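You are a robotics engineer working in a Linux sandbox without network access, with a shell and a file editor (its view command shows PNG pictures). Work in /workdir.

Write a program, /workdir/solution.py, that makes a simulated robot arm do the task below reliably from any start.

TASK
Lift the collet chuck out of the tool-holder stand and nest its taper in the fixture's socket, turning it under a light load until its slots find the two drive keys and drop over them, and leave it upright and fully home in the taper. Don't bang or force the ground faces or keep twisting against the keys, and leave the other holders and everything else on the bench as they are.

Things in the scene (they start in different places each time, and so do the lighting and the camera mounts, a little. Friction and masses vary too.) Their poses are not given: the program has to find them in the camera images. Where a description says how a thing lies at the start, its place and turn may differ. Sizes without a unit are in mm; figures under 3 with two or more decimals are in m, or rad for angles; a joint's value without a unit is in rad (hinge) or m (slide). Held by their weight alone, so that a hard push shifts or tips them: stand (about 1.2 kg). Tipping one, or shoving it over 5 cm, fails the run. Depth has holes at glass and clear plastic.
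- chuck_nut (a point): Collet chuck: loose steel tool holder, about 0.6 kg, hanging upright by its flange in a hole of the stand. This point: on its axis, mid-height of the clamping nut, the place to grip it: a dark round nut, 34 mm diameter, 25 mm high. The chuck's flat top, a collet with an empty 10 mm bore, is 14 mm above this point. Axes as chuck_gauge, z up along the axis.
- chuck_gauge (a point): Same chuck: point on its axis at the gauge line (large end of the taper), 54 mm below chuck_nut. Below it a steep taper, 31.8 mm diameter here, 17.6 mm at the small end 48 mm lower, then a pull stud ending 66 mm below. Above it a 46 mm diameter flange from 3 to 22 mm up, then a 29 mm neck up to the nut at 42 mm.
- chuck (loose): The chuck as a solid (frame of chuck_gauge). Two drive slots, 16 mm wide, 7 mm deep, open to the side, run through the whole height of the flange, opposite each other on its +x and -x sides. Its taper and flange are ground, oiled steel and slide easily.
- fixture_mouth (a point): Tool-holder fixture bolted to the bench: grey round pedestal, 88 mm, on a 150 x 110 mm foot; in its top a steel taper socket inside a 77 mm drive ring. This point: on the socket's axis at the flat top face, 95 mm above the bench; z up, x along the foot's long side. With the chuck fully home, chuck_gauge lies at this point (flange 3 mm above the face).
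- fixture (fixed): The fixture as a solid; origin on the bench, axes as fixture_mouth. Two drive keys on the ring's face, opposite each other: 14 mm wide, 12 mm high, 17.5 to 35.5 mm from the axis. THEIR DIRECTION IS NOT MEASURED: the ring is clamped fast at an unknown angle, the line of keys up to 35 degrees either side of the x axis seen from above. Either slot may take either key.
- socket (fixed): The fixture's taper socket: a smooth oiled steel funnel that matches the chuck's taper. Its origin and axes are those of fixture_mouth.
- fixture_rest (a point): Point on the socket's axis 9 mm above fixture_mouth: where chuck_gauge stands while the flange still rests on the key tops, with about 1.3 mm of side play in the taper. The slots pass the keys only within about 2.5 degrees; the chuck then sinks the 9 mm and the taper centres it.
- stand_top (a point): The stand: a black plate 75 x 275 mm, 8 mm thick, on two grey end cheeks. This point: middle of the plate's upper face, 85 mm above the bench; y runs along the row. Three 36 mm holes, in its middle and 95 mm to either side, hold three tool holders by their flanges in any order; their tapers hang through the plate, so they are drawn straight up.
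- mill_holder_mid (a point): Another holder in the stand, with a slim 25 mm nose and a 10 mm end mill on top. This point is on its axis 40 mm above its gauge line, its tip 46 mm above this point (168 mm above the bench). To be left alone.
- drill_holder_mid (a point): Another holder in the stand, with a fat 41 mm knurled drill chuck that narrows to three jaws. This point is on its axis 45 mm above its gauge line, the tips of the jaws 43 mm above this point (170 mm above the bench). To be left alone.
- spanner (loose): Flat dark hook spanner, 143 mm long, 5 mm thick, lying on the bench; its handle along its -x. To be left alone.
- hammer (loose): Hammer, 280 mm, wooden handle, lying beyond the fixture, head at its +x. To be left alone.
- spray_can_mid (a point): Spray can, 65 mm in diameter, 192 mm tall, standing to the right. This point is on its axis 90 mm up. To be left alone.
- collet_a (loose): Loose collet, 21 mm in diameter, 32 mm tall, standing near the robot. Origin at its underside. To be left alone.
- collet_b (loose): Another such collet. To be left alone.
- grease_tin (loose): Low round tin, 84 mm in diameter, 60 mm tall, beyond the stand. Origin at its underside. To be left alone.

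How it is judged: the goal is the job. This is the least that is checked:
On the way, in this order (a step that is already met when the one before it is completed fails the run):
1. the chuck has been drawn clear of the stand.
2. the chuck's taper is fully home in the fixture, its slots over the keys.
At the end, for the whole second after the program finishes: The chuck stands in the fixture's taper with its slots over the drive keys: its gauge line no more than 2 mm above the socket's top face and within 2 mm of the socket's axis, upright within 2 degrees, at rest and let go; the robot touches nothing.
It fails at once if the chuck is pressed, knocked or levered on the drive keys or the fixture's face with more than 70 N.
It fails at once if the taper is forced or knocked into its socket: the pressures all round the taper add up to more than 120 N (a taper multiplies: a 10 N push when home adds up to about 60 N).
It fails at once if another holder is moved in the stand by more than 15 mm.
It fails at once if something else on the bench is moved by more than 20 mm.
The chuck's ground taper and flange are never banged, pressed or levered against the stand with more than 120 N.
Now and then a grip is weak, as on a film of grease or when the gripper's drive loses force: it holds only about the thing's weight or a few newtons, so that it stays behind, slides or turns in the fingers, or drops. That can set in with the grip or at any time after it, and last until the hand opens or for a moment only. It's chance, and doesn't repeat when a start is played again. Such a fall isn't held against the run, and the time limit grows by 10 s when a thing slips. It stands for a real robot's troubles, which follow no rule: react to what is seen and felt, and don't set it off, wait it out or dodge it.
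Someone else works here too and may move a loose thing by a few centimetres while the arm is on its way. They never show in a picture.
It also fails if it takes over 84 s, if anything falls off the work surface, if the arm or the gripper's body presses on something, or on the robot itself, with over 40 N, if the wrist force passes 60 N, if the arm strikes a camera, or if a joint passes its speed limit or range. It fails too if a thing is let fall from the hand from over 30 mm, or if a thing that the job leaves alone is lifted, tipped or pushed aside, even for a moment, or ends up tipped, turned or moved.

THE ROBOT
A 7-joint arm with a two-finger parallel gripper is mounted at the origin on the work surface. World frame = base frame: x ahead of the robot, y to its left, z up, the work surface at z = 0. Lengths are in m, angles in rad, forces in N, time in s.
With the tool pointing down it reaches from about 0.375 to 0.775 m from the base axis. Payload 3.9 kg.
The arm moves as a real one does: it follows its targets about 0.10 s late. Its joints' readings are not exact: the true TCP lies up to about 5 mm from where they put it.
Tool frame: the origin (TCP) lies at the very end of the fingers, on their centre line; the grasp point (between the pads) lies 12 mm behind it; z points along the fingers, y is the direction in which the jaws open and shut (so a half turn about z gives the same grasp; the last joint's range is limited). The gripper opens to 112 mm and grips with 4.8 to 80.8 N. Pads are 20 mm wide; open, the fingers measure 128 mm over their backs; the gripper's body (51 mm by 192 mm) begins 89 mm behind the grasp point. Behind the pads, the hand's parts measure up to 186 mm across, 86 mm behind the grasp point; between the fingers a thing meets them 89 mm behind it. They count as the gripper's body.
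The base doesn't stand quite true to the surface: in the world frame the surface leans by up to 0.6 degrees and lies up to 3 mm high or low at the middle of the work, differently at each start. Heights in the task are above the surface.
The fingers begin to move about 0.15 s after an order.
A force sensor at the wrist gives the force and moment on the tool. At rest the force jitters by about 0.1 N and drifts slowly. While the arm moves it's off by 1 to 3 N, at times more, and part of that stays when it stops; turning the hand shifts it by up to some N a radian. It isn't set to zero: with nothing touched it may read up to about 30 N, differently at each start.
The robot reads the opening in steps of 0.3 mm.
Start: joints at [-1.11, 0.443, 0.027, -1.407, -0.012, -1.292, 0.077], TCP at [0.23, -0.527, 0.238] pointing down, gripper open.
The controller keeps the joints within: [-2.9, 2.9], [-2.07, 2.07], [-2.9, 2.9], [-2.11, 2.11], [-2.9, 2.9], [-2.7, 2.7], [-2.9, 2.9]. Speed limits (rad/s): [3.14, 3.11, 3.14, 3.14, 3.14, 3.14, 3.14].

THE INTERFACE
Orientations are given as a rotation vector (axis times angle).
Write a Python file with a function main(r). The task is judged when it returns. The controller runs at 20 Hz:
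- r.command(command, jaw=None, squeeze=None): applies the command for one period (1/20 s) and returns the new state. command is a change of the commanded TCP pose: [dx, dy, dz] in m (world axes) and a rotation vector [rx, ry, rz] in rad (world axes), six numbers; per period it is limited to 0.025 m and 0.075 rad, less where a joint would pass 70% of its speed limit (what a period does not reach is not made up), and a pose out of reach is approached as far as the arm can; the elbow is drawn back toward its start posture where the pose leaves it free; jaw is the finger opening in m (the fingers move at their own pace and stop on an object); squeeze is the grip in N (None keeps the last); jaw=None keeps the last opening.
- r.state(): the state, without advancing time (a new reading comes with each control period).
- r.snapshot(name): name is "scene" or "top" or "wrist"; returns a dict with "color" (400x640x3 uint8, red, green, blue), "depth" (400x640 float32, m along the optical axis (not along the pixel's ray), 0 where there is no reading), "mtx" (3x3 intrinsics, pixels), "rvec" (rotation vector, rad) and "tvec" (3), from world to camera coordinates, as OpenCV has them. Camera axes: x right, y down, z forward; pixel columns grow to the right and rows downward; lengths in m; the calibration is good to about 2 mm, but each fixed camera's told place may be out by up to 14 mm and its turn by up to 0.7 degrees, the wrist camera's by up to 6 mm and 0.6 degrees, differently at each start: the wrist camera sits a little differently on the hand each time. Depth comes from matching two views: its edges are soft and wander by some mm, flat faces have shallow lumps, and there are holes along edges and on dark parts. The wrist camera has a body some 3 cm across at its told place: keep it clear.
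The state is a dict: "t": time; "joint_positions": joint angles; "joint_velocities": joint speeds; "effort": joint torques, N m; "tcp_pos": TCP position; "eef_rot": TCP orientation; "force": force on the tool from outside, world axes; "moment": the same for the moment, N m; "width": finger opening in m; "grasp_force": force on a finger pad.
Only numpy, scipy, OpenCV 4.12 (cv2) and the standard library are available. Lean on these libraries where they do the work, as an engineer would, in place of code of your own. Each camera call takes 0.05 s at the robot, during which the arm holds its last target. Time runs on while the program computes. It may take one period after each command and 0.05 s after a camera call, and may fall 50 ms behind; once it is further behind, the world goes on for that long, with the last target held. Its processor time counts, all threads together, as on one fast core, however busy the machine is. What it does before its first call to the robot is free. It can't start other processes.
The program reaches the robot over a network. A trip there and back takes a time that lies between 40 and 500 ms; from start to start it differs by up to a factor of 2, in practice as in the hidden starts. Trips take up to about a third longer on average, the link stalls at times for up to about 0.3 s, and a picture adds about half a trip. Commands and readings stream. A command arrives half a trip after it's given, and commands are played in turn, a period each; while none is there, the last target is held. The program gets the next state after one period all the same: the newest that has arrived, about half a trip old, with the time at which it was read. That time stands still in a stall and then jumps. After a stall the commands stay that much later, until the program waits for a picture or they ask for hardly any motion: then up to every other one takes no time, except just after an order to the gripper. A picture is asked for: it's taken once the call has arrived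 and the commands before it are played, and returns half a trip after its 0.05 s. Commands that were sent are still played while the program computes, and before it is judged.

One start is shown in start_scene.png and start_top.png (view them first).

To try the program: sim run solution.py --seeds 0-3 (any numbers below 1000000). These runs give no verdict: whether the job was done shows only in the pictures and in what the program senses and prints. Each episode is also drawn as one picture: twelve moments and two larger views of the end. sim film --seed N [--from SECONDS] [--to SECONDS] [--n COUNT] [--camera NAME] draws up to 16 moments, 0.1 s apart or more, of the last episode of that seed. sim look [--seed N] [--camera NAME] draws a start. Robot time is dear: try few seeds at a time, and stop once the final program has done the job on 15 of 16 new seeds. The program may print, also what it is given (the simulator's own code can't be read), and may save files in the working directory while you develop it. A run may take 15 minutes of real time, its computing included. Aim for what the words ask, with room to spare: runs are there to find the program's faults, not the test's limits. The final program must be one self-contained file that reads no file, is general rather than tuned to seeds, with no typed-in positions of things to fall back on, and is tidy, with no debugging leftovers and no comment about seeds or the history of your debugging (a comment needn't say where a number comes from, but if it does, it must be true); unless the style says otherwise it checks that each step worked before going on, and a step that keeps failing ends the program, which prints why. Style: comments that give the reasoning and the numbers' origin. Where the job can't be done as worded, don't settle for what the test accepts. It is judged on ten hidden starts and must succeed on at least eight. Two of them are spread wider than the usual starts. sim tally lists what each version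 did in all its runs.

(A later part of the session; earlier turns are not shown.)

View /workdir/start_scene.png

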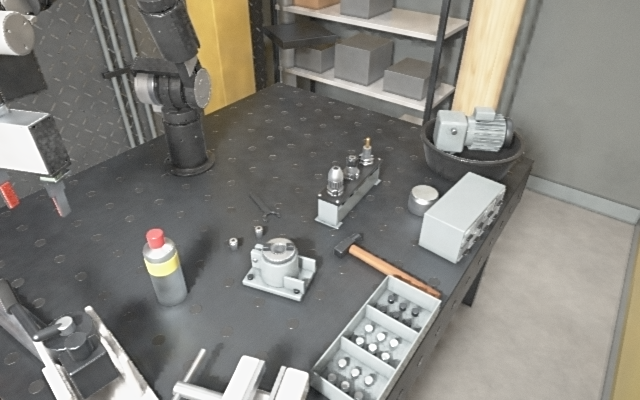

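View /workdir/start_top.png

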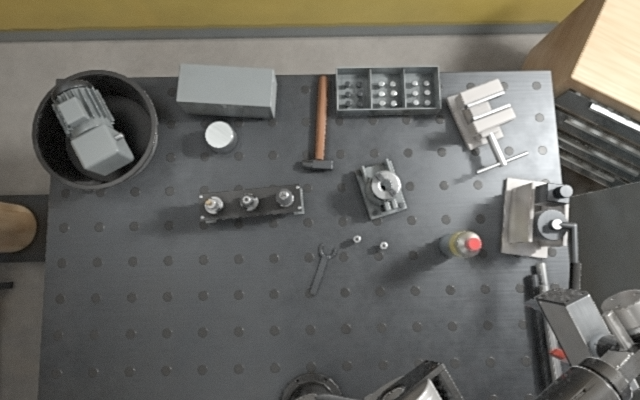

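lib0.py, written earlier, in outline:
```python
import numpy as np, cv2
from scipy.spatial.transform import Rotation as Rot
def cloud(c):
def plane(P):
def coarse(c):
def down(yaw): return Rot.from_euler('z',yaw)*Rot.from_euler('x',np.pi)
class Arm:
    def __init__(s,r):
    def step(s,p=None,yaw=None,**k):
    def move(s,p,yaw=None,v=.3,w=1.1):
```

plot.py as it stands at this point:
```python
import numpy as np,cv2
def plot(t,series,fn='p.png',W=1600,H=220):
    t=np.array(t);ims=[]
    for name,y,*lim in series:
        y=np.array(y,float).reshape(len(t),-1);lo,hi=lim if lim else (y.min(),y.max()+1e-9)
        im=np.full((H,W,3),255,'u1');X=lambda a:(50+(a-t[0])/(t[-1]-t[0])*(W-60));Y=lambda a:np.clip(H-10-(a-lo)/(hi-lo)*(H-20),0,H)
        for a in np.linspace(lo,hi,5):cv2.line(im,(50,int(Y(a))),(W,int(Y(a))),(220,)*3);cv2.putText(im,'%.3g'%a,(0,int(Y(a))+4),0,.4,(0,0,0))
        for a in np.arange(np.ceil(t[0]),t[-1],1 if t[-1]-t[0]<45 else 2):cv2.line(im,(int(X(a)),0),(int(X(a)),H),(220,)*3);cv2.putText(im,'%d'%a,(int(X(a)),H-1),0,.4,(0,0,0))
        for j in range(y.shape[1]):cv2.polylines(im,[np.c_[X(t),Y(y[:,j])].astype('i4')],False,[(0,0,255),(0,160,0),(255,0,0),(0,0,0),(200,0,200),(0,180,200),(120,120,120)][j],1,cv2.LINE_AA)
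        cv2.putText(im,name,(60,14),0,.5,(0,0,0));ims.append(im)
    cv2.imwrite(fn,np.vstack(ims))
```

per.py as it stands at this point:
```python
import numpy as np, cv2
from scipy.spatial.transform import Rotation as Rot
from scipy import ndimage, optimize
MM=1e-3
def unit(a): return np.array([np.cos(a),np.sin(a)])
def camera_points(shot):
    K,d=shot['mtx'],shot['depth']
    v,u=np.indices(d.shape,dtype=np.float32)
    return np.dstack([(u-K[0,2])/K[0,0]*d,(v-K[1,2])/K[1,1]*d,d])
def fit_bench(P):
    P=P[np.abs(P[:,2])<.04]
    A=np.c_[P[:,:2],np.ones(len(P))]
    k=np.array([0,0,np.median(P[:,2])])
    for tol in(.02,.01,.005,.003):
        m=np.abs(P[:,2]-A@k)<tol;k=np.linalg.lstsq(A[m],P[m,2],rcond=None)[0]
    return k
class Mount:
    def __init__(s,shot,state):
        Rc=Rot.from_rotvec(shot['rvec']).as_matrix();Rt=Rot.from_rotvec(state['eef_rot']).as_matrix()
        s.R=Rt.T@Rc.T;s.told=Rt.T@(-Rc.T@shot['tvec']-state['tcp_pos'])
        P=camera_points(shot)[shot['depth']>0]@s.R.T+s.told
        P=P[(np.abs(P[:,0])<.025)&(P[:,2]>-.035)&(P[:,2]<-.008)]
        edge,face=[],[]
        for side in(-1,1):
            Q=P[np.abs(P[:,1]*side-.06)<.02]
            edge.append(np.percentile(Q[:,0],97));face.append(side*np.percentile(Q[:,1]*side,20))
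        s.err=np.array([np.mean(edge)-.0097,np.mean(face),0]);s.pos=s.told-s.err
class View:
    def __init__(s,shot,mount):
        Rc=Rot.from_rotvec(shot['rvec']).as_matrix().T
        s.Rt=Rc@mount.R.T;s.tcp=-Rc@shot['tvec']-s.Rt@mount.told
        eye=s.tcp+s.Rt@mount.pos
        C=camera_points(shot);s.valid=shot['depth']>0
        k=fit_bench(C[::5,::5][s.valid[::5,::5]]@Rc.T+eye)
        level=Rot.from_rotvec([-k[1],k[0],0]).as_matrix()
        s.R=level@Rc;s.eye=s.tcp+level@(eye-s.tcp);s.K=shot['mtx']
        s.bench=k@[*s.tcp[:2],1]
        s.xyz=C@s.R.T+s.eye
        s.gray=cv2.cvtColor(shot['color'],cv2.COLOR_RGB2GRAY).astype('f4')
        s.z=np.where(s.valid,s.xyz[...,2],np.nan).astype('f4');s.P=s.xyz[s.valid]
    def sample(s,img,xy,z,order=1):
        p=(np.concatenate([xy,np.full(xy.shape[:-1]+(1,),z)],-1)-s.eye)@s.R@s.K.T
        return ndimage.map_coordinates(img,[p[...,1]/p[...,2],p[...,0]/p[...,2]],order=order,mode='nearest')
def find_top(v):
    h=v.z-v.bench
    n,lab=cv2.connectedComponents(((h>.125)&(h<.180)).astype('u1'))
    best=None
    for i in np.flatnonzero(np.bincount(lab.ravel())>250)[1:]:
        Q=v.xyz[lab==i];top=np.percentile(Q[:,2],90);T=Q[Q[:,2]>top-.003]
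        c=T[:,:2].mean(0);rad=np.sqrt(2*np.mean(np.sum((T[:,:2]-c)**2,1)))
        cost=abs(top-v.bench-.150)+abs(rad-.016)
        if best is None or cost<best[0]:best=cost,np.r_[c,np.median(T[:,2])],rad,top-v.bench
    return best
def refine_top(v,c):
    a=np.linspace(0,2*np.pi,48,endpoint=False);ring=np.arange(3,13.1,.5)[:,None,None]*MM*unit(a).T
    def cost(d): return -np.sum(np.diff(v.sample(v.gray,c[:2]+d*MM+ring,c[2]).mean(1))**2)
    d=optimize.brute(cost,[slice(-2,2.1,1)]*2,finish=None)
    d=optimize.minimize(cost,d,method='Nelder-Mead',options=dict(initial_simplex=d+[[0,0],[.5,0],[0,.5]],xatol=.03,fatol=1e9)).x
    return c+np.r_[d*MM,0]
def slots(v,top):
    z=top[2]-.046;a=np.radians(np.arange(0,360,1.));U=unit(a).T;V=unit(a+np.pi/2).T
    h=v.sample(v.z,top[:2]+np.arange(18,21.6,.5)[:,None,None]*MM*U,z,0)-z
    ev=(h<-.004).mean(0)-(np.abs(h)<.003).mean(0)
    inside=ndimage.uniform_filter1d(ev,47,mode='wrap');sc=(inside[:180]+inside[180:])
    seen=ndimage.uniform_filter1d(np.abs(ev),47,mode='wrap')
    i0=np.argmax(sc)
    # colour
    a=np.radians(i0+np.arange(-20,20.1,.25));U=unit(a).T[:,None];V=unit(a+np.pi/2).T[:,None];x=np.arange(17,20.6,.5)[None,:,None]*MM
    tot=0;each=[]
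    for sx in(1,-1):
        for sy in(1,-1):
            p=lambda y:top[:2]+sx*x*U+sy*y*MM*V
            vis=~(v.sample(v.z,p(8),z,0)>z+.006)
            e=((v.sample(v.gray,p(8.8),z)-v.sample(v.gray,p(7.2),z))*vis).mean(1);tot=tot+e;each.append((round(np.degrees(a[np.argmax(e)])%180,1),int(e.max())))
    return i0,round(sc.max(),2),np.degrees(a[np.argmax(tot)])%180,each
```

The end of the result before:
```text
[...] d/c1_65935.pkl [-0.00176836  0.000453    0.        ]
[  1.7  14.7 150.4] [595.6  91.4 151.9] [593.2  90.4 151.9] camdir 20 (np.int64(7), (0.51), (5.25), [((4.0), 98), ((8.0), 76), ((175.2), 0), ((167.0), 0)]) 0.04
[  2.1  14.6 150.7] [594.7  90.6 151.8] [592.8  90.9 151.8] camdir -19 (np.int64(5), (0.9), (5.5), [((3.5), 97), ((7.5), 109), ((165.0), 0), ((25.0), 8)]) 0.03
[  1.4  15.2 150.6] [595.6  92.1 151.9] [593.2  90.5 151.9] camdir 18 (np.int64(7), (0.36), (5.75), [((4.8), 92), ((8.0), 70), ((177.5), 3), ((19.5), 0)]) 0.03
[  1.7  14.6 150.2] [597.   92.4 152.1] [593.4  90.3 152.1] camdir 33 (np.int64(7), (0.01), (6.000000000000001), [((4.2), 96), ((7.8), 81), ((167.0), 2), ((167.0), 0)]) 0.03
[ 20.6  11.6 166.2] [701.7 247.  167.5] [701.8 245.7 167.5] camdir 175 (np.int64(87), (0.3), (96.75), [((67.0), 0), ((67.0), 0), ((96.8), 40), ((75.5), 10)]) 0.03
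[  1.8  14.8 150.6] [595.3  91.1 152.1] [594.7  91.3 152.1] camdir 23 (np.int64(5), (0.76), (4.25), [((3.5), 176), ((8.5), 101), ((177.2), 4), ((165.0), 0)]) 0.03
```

```bash
cd /workdir; sed -i 's/np.mean(edge)-.0097/np.mean(edge)-.0086/' per.py; cat >> per.py <<'E'
def find_socket(v,F):
    P=v.P[np.linalg.norm(v.P[:,:2]-F,axis=1)<.08];P=P[np.abs(P[:,2]-v.bench-.098)<.014]
    z=np.median(P[:,2]);Kk=P[P[:,2]>z+.009][:,:2];m=Kk.mean(0);u=np.linalg.svd(Kk-m,full_matrices=False)[2][0];s=(Kk-m)@u>0
    a,b=Kk[s].mean(0),Kk[~s].mean(0);c=(a+b)/2;ang=np.arctan2(*(a-b)[::-1])
    zk=np.median(P[P[:,2]>z+.009][:,2])
    t=ang+np.radians(np.r_[40:141:4,220:321:4]);res=[]
    for rr in(np.arange(14,20.1,.4),np.arange(35,41.1,.4)):
        t=ang+np.radians(np.r_[32:149:3,212:329:3])
        ring=rr[:,None,None]*MM*unit(t).T
        def cost(d): return -np.sum(np.sqrt(np.abs(np.diff(v.sample(v.gray,c+d*MM+ring,z),axis=0))).mean(1)**4)
        d=optimize.brute(cost,[slice(-2.5,2.6,.5)]*2,finish=None)
        d=optimize.minimize(cost,d,method='Nelder-Mead',options=dict(initial_simplex=d+[[0,0],[.3,0],[0,.3]],xatol=.03,fatol=1e9)).x
        res.append(c+d*MM)
    # key sides
    ys=np.arange(-11,11.01,.2)*MM;xs=np.arange(20,33.1,1)*MM;off=[]
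    for sx in(1,-1):
        g=v.sample(v.gray,c+sx*xs[:,None,None]*unit(ang)+ys[None,:,None]*unit(ang+np.pi/2),zk).mean(0)
        e=np.sqrt(ndimage.gaussian_filter1d(np.abs(np.gradient(g)),1.5));sc=e[:-70]+e[70:];off.append(sc)
    cc=np.correlate(off[0]-off[0].mean(),off[1]-off[1].mean(),'full');sh=(np.argmax(cc)-(len(off[0])-1))*.2
    return (c*1e3).round(1),(res[0]*1e3).round(1),(res[1]*1e3).round(1),round(z*1e3,1),round((zk-z)*1e3,1),round(np.degrees(ang)%180,1),round((np.degrees(ang)+np.degrees(sh/53))%180,1),round(np.degrees(ang+(np.argmax(off[0])-np.argmax(off[1]))*.2/53)%180,1)
E
cat > v3.py <<'E'
import pickle,glob
from per import *
import time
for f in sorted(glob.glob('d/c1_*')):
    o=pickle.load(open(f,'rb'));c=o['fv'][0];m=Mount(c,c['s']);print(f,m.err)
    for c in o['fv']:
        t=time.time();v=View(c,m);print(*find_socket(v,o['fx'][1]),round(time.time()-t,2))
E
python3 v3.py
```

```text
d/c1_58485.pkl [-0.00172402 -0.00031162  0.        ]
[ 581.9 -129.3] [ 581.5 -128.9] [ 582.  -128.8] 90.7 11.7 8.2 8.4 8.6 0.1
[ 581.4 -130.3] [ 580.3 -131.3] [ 580.5 -131.2] 90.4 11.8 8.8 8.8 9.0 0.1
[ 582.6 -131.2] [ 583.1 -132.5] [ 582.9 -132.5] 90.5 11.7 8.2 8.4 8.4 0.08
d/c1_58512.pkl [ 0.00012156 -0.00533221  0.        ]
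[ 600.6 -248.2] [ 600.5 -248. ] [ 600.3 -248. ] 92.8 11.8 147.3 148.2 145.2 0.08
[ 599.7 -249.6] [ 598.8 -250.2] [ 598.9 -250.1] 92.6 11.9 147.2 147.7 147.7 0.08
[ 600.4 -250.8] [ 601.1 -251.5] [ 601.4 -251.5] 92.5 11.8 149.4 147.9 147.7 0.09
d/c1_65935.pkl [-0.00066836  0.000453    0.        ]
[ 589.6 -135.9] [ 589.3 -135.7] [ 589.  -135.6] 96.1 11.7 12.6 12.6 8.9 0.08
[ 588.6 -136.6] [ 587.6 -137.8] [ 587.7 -137.9] 95.9 11.8 14.5 13.4 11.5 0.08
[ 590.1 -138.6] [ 590.  -139.6] [ 590.1 -139.5] 95.8 11.7 13.1 14.0 13.8 0.08
```

```bash
cd /workdir; sed -i 's/np.mean(edge)-.0086/np.mean(edge)-.0105/' per.py; cat > cap2b.py <<'E'
import pickle,time
def main(r):
    a=Arm(r);top=r.snapshot('top');w=r.snapshot('wrist');mt=Mount(w,r.state());st,fx,k=coarse(top)
    out=dict(top=top,w=w,s0=r.state(),shots={},log=a.log);S=st[1]
    def shot(n):
        a.wait(.3);c=r.snapshot('wrist');out['shots'][n]=c;return View(c,mt)
    def F(n=6):
        l=[a.step()['force'] for i in range(n)];return np.mean(l,0)
    def mark(n):print(n,a.s['t'],a.s['width'],a.s['grasp_force'],a.s['force'].round(1))
    try:
        a.move(a.p+[0,0,.04]);Fx=fx[1]
        a.move([*Fx,.27],0);a.move([*Fx,.14]);f=find_socket(shot('fx'),Fx);print(f)
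        C=(f[1]+f[2])/2e3;zf=f[3]/1e3;ka=np.radians((f[6]+90)%180-90)
        a.move([*Fx,.21]);a.move([*(S-[.04,0]),.21],0);v=shot('st');b=find_top(v);top=refine_top(v,b[1]);sl=slots(v,top);print(top,sl)
        sa=np.radians((sl[0]+90)%180-90)
        a.move([*top[:2],.2],sa);a.move([*top[:2],.165]);v=shot('ch');b=find_top(v) ;print(b)
        Q=v.P[(np.linalg.norm(v.P[:,:2]-top[:2],axis=1)<.012)&(abs(v.P[:,2]-top[2])<.005)];top[2]=np.median(Q[:,2]);top=refine_top(v,top);sl=slots(v,top);print(top,sl)
        sa=np.radians((sl[2]+90)%180-90)
        a.step(jaw=.06);G=top-[0,0,.036];a.move(G,sa,v=.08);a.wait(.6);shot('pre');F0=F();mark('close')
        a.wait(1.5,jaw=0.,squeeze=40);mark('closed');shot('closed')
        a.move(G+[0,0,.02],v=.03);a.move(G+[0,0,.11],v=.12);v=shot('held');print('weight',F()-F0);mark('lifted')
        zr=zf+.009+.032
        a.move([*C,zr+.085],ka-np.radians(12),v=.2);a.wait(.6);shot('above');F0=F();mark('above')
        a.move([*C,zr+.008],v=.06);a.wait(1);shot('in');F0=F();mark('in')
        while a.p[2]>zr-.012 and (a.s['force']-F0)[2]<10:a.step(a.p-[0,0,.00015])
        mark('touch');print(a.p[2]-zr,a.s['tcp_pos'][2]-zr);a.wait(2.5);shot('touch')
        for i in range(int(20/.2)):
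            a.step(yaw=a.yaw+np.radians(.2))
            if (a.s['force']-F0)[2]<1.5:break
        mark('drop');print(np.degrees(a.yaw-ka));a.wait(1.5);shot('drop')
        while a.p[2]>zr-.016 and (a.s['force']-F0)[2]<5:a.step(a.p-[0,0,.00015])
        mark('home');a.wait(1.5);shot('home');a.wait(1,jaw=.06);shot('open');a.move(a.p+[0,0,.06]);shot('end')
        out.update(zr=zr,C=C,ka=ka,F0=F0)
    finally:
        pickle.dump(out,open('d/c2_%d.pkl'%(abs(S[0])*1e5),'wb'))
E
cat lib0.py per.py cap2b.py > cap2.py; sim run cap2.py --seeds 0-1
```

```text
seed 0: ran (41.3 s, 0.07 s of it while the program computed)
  peaks (forces smoothed over 0.04 s; joint_speed as a share of its limit): {'wrist_N': 37.36, 'joint_speed': 0.42}
  printed:
    (array([ 590.4, -137.2]), array([ 589.4, -137.8]), array([ 589.5, -137.7]), np.float64(95.9), np.float64(11.8), np.float64(15.0), np.float64(13.7), np.float64(11.3))
    [0.60120525 0.09635831 0.15129799] (np.int64(18), np.float64(1.0), np.float64(0.7500000000000001), [(np.float64(178.0), 3), (np.float64(1.2), 45), (np.float64(11.8), 20), (np.float64(31.8), 4)])
    (np.float64(0.0015672456120416536), array([0.59505135, 0.09173225, 0.15142279]), np.float64(0.014912704831301965), np.float64(0.1504799504433436))
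    [0.59806869 0.09608786 0.15130293] (np.int64(24), np.float64(1.0), np.float64(23.0), [(np.float64(32.5), -1), (np.float64(24.2), 10), (np.float64(9.2), 1), (np.float64(22.2), 7)])
    close 10.0 0.060024 0.0 [  4.5  10.5 -20.1]
    closed 11.5 0.033128 39.99895775690675 [  3.8   7.6 -17.9]
    weight [-0.05818939  0.45663531 -7.09658531]
    lifted 14.6833 0.033128 40.00397438183427 [  4.4  11.2 -27.4]
    above 17.7083 0.033128 40.00283131375909 [  4.2  11.1 -27.7]
    in 21.325 0.033128 40.00097902491689 [  9.8  12.8 -25. ]
    touch 26.125 0.033128 39.99927056953311 [ 10.7  14.3 -14.6]
    -0.0064000000000010715 0.0005659593899243753
    drop 34.0333 0.033128 39.988080728799105 [ 7.6 17.6 10.1]
    8.000000000000021
    home 35.7833 0.033128 40.03951711580157 [ 13.4  16.9 -10.3]
seed 1: ran (42.59 s, 0.05 s of it while the program computed)
  peaks (forces smoothed over 0.04 s; joint_speed as a share of its limit): {'wrist_N': 22.48, 'joint_speed': 0.2}
  printed:
    (array([ 601.6, -249.6]), array([ 600.6, -250.1]), array([ 600.7, -249.9]), np.float64(92.6), np.float64(11.8), np.float64(147.1), np.float64(147.5), np.float64(147.7))
    [0.56005749 0.03601454 0.14716814] (np.int64(159), np.float64(1.56), np.float64(154.75), [(np.float64(153.8), 61), (np.float64(154.5), 80), (np.float64(157.8), 82), (np.float64(155.2), 50)])
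    (np.float64(0.0018326021799663188), array([0.56046556, 0.03628901, 0.14736494]), np.float64(0.01490503427857046), np.float64(0.15073763645853677))
    [0.55857982 0.03659913 0.14786397] (np.int64(157), np.float64(0.94), np.float64(154.5), [(np.float64(137.0), 0), (np.float64(137.0), 0), (np.float64(155.0), 98), (np.float64(153.8), 43)])
    close 10.425 0.060024 0.0 [  2.1 -10.4  -5. ]
    closed 11.925 0.033128 39.99615557491779 [ 3.  -8.9 -4.4]
    weight [ 0.24094703 -0.14959824 -6.83700226]
    lifted 15.2083 0.033128 40.000568479299545 [  2.2 -10.7 -11.9]
    above 18.675 0.033128 40.00080406665802 [  2.1 -11.3 -11.9]
    in 22.3417 0.033128 40.00064805150032 [  2.1 -11.4 -11.4]
    touch 25.7417 0.033128 39.988974295556545 [  1.2 -10.1  -0.5]
    -0.002200000000000757 -5.7366186490548365e-06
    drop 30.7083 0.033128 39.99491650611162 [  2.2 -10.7 -11.5]
    -3.7999999999999927
    home 37.175 0.033128 39.98944750986993 [ 2.8 -4.1 -6.3]
seed 0 drawn, picture: /workdir/pics/film_9_0.png
seed 1 drawn, picture: /workdir/pics/film_9_1.png
2 run
```

```bash
cd /workdir; cat > v4.py <<'E'
import pickle,glob,numpy as np,cv2
from lib0 import *
from plot import plot
rows=[]
for i,f in enumerate(sorted(glob.glob('d/c2_*'))):
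    o=pickle.load(open(f,'rb'));L=[l for l in o['log'] if l['t']>17.5];t=[l['t'] for l in L];zr=o['zr'];C=o['C']
    plot(t,[('z cmd,meas',[[(l['cp'][2]-zr)*1e3,(l['tcp_pos'][2]-zr)*1e3] for l in L],-18,10),('xy',[(l['tcp_pos'][:2]-C)*1e3 for l in L],-3,3),('F',[l['force']-o['F0'] for l in L]),('M',[l['moment']-L[20]['moment'] for l in L]),('rot',[np.degrees((Rot.from_rotvec(l['eef_rot'])*down(l['cyaw']).inv()).as_rotvec()) for l in L],-2,2)],'p%d.png'%i)
    rows+=[np.hstack([cv2.resize(o['shots'][n]['color'][150:310,240:420,::-1],None,fx=2.2,fy=2.2,interpolation=cv2.INTER_CUBIC) for n in ns]) for ns in(('ch','pre','closed','held','above'),('touch','drop','home','open','end'))]
cv2.imwrite('v.png',np.vstack(rows))
E
python3 v4.py
```

View /workdir/p0.png

View /workdir/p1.png

View /workdir/v.png

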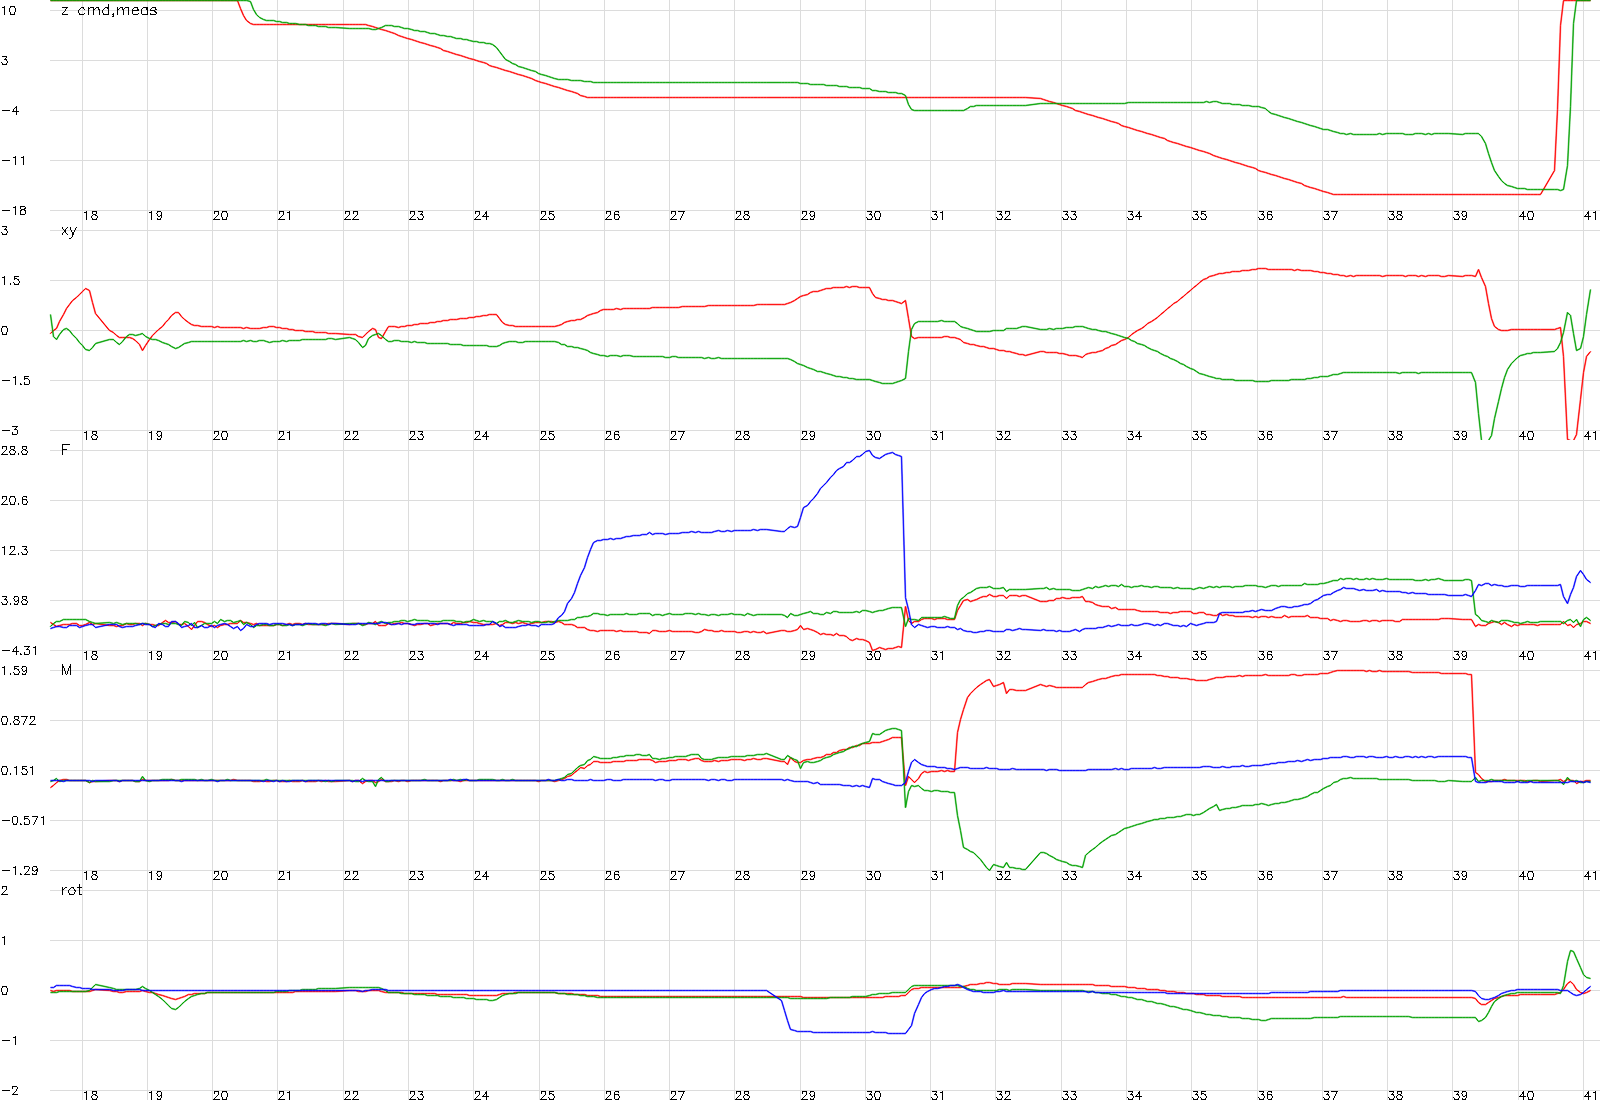

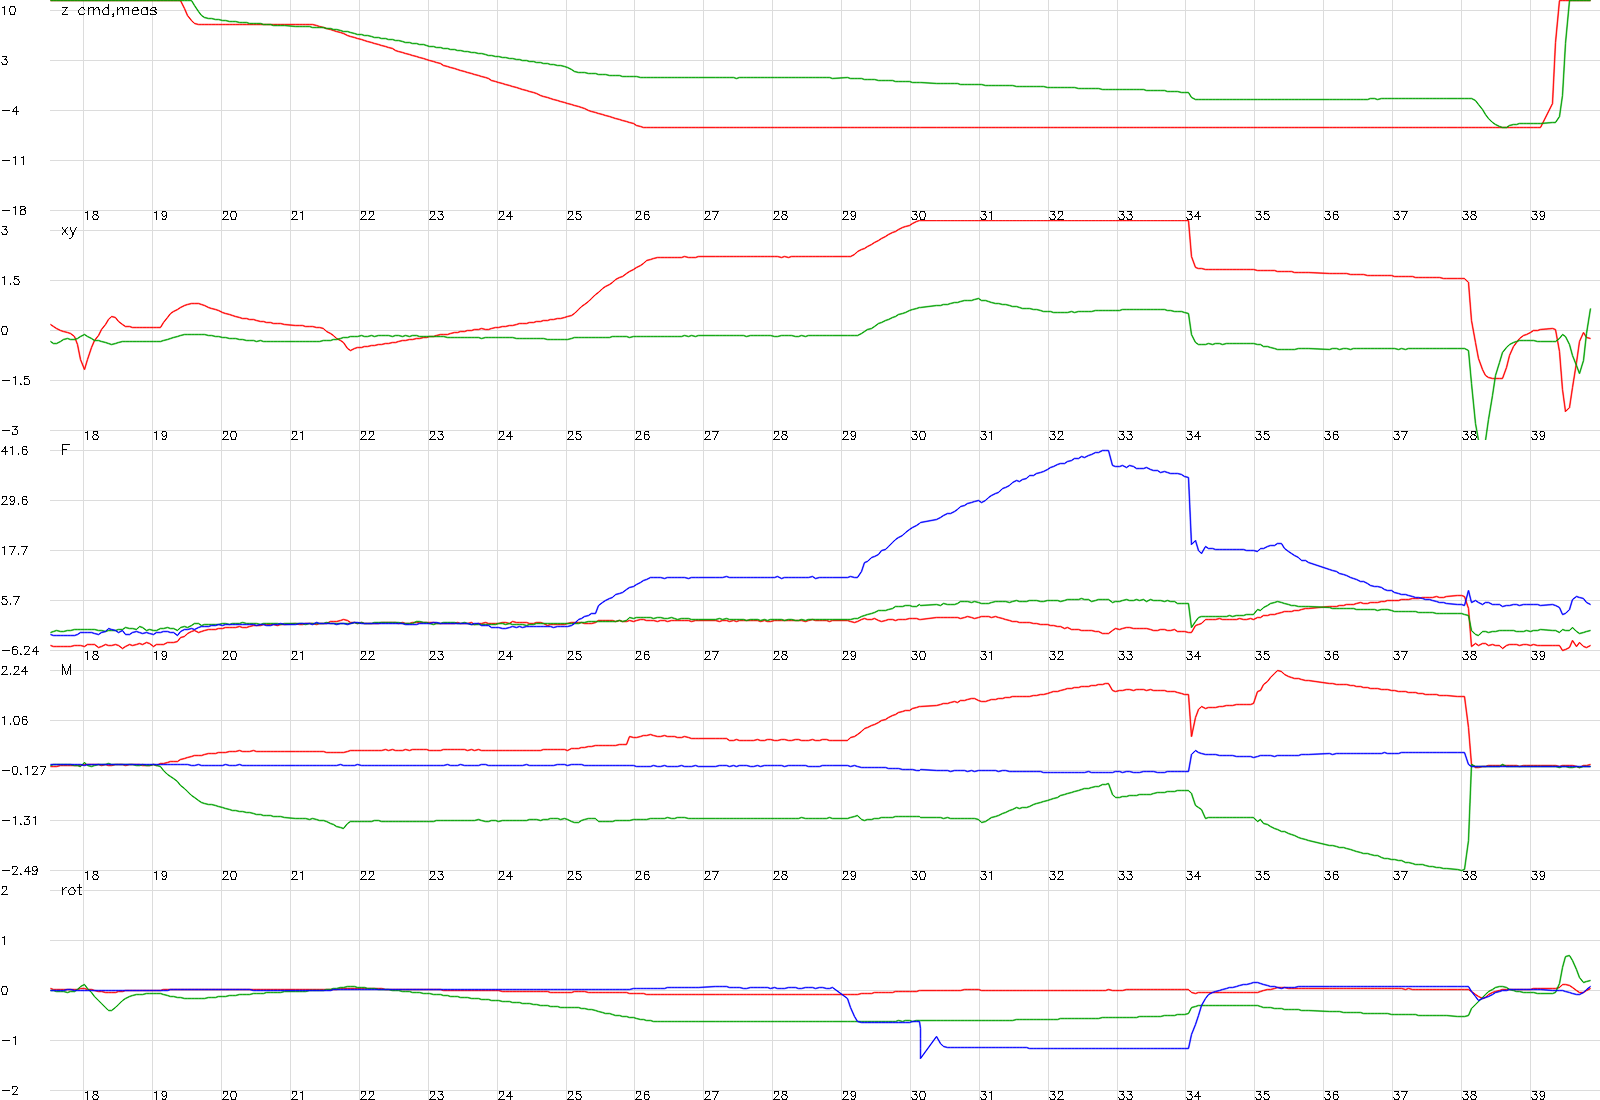

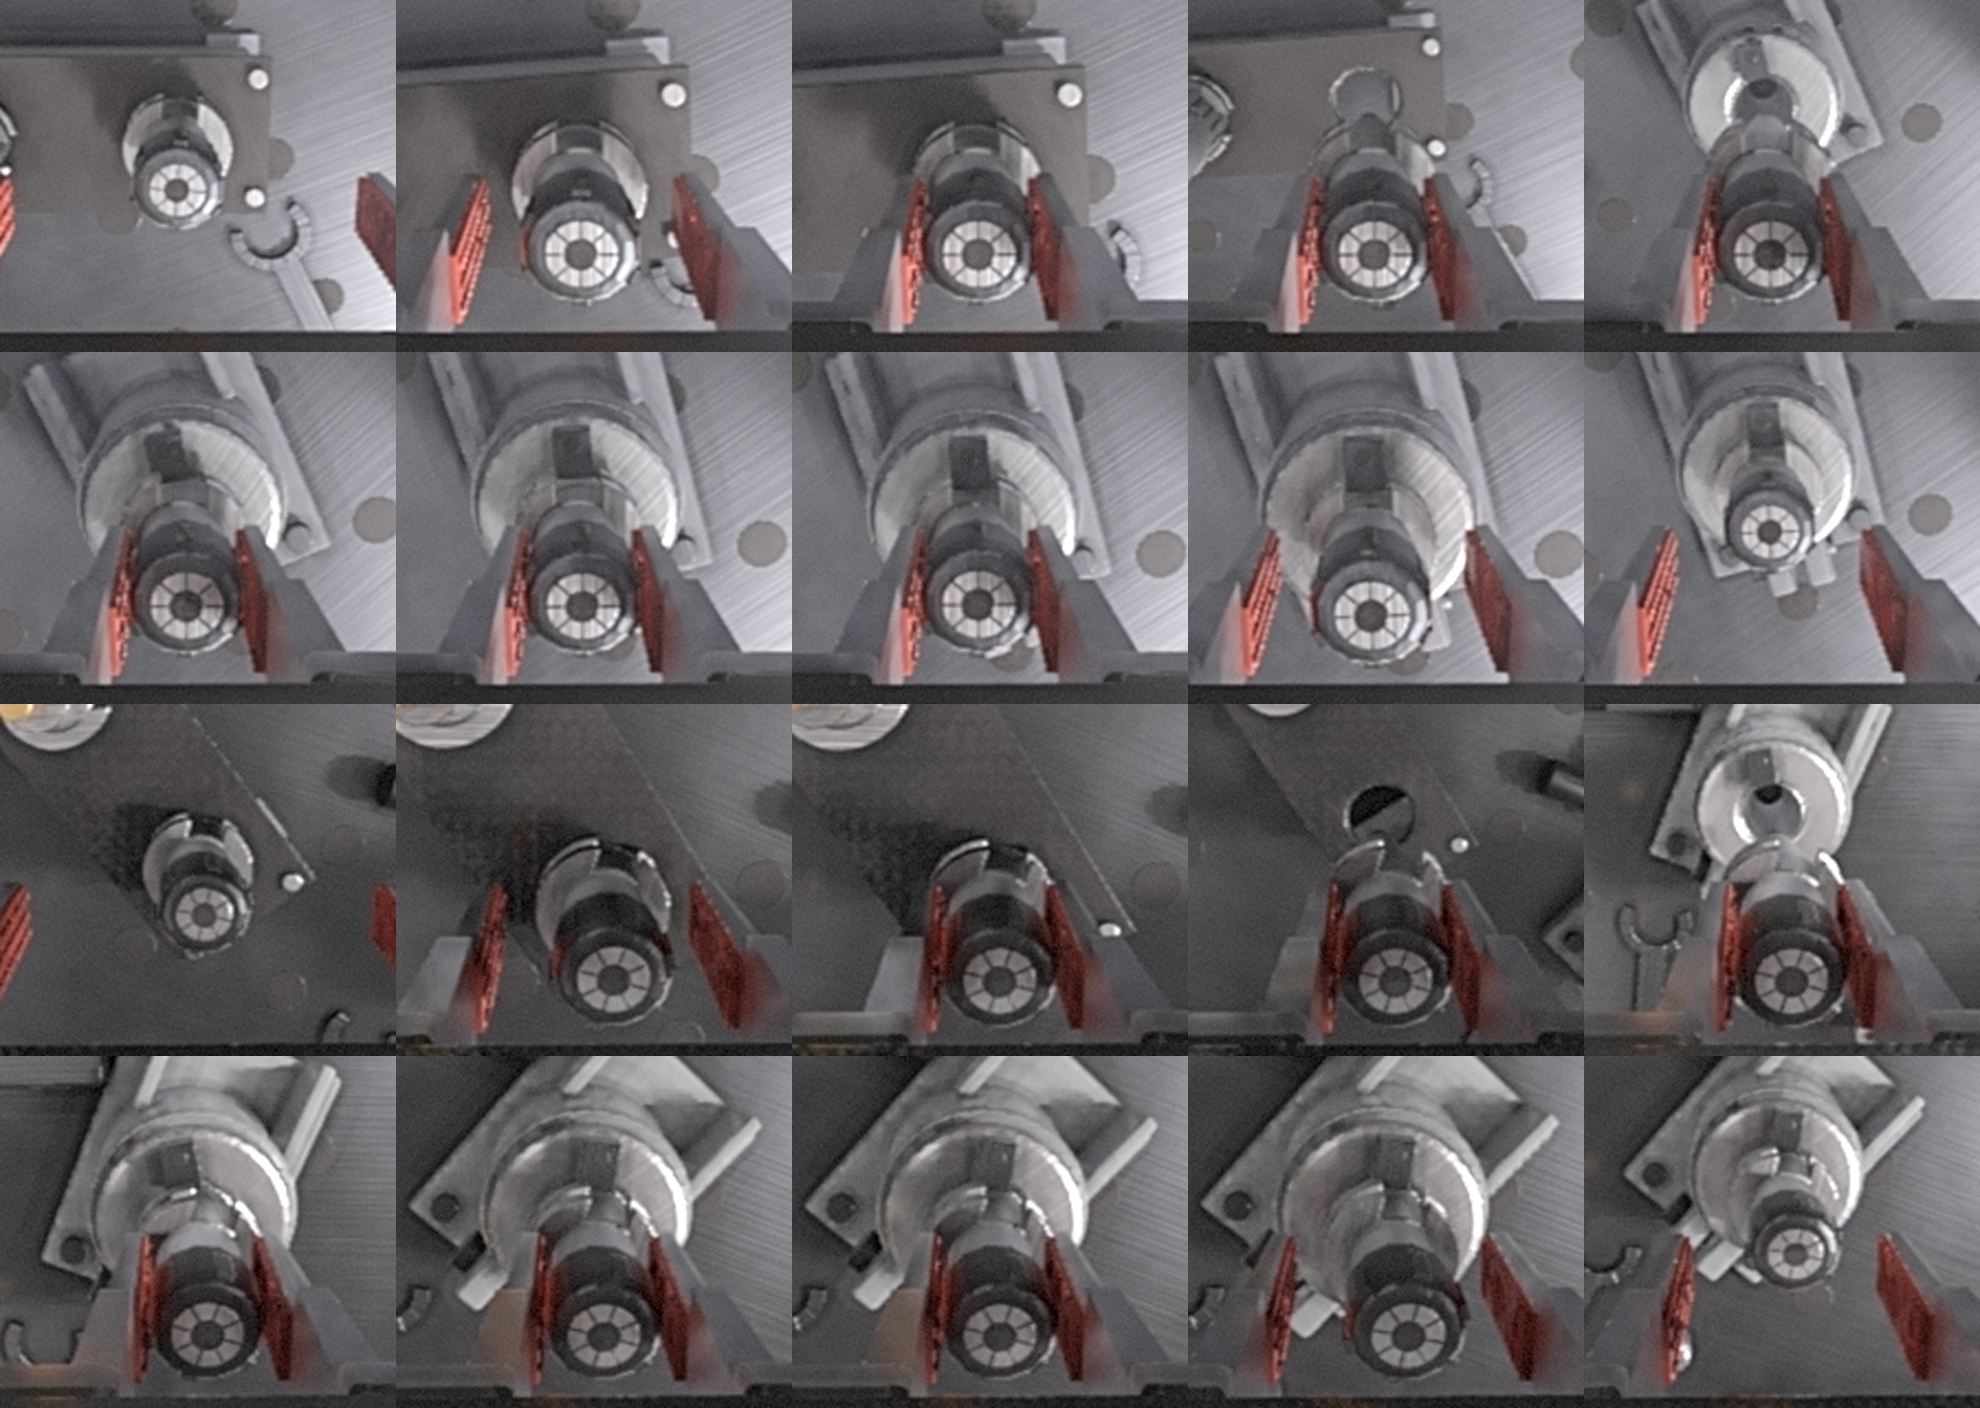

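```bash
cd /workdir; cat > v5.py <<'E'
import pickle,glob,numpy as np,cv2
from lib0 import *
from plot import plot
for i,f in enumerate(sorted(glob.glob('d/c2_*'))):
    o=pickle.load(open(f,'rb'));L=[l for l in o['log'] if 19<l['t']<40.4-i*1.4];t=[l['t'] for l in L];zr=o['zr'];C=o['C']
    q=np.array([l['joint_positions'] for l in L]);e=np.array([l['effort'] for l in L]);q=(q-q[60])*1e3;e-=e[60]
    plot(t,[('z cmd,meas',[[(l['cp'][2]-zr)*1e3,(l['tcp_pos'][2]-zr)*1e3] for l in L],-18,10),('F',[l['force']-o['F0'] for l in L]),('q 2,4,6',q[:,[1,3,5]],-25,25),('q 1,3,5',q[:,[0,2,4]],-25,25),('e 2,4,6',e[:,[1,3,5]]),('e 1,3,5,7',e[:,[0,2,4,6]])],'p%d.png'%i)
E
python3 v5.py
```

View /workdir/p0.png

View /workdir/p1.png

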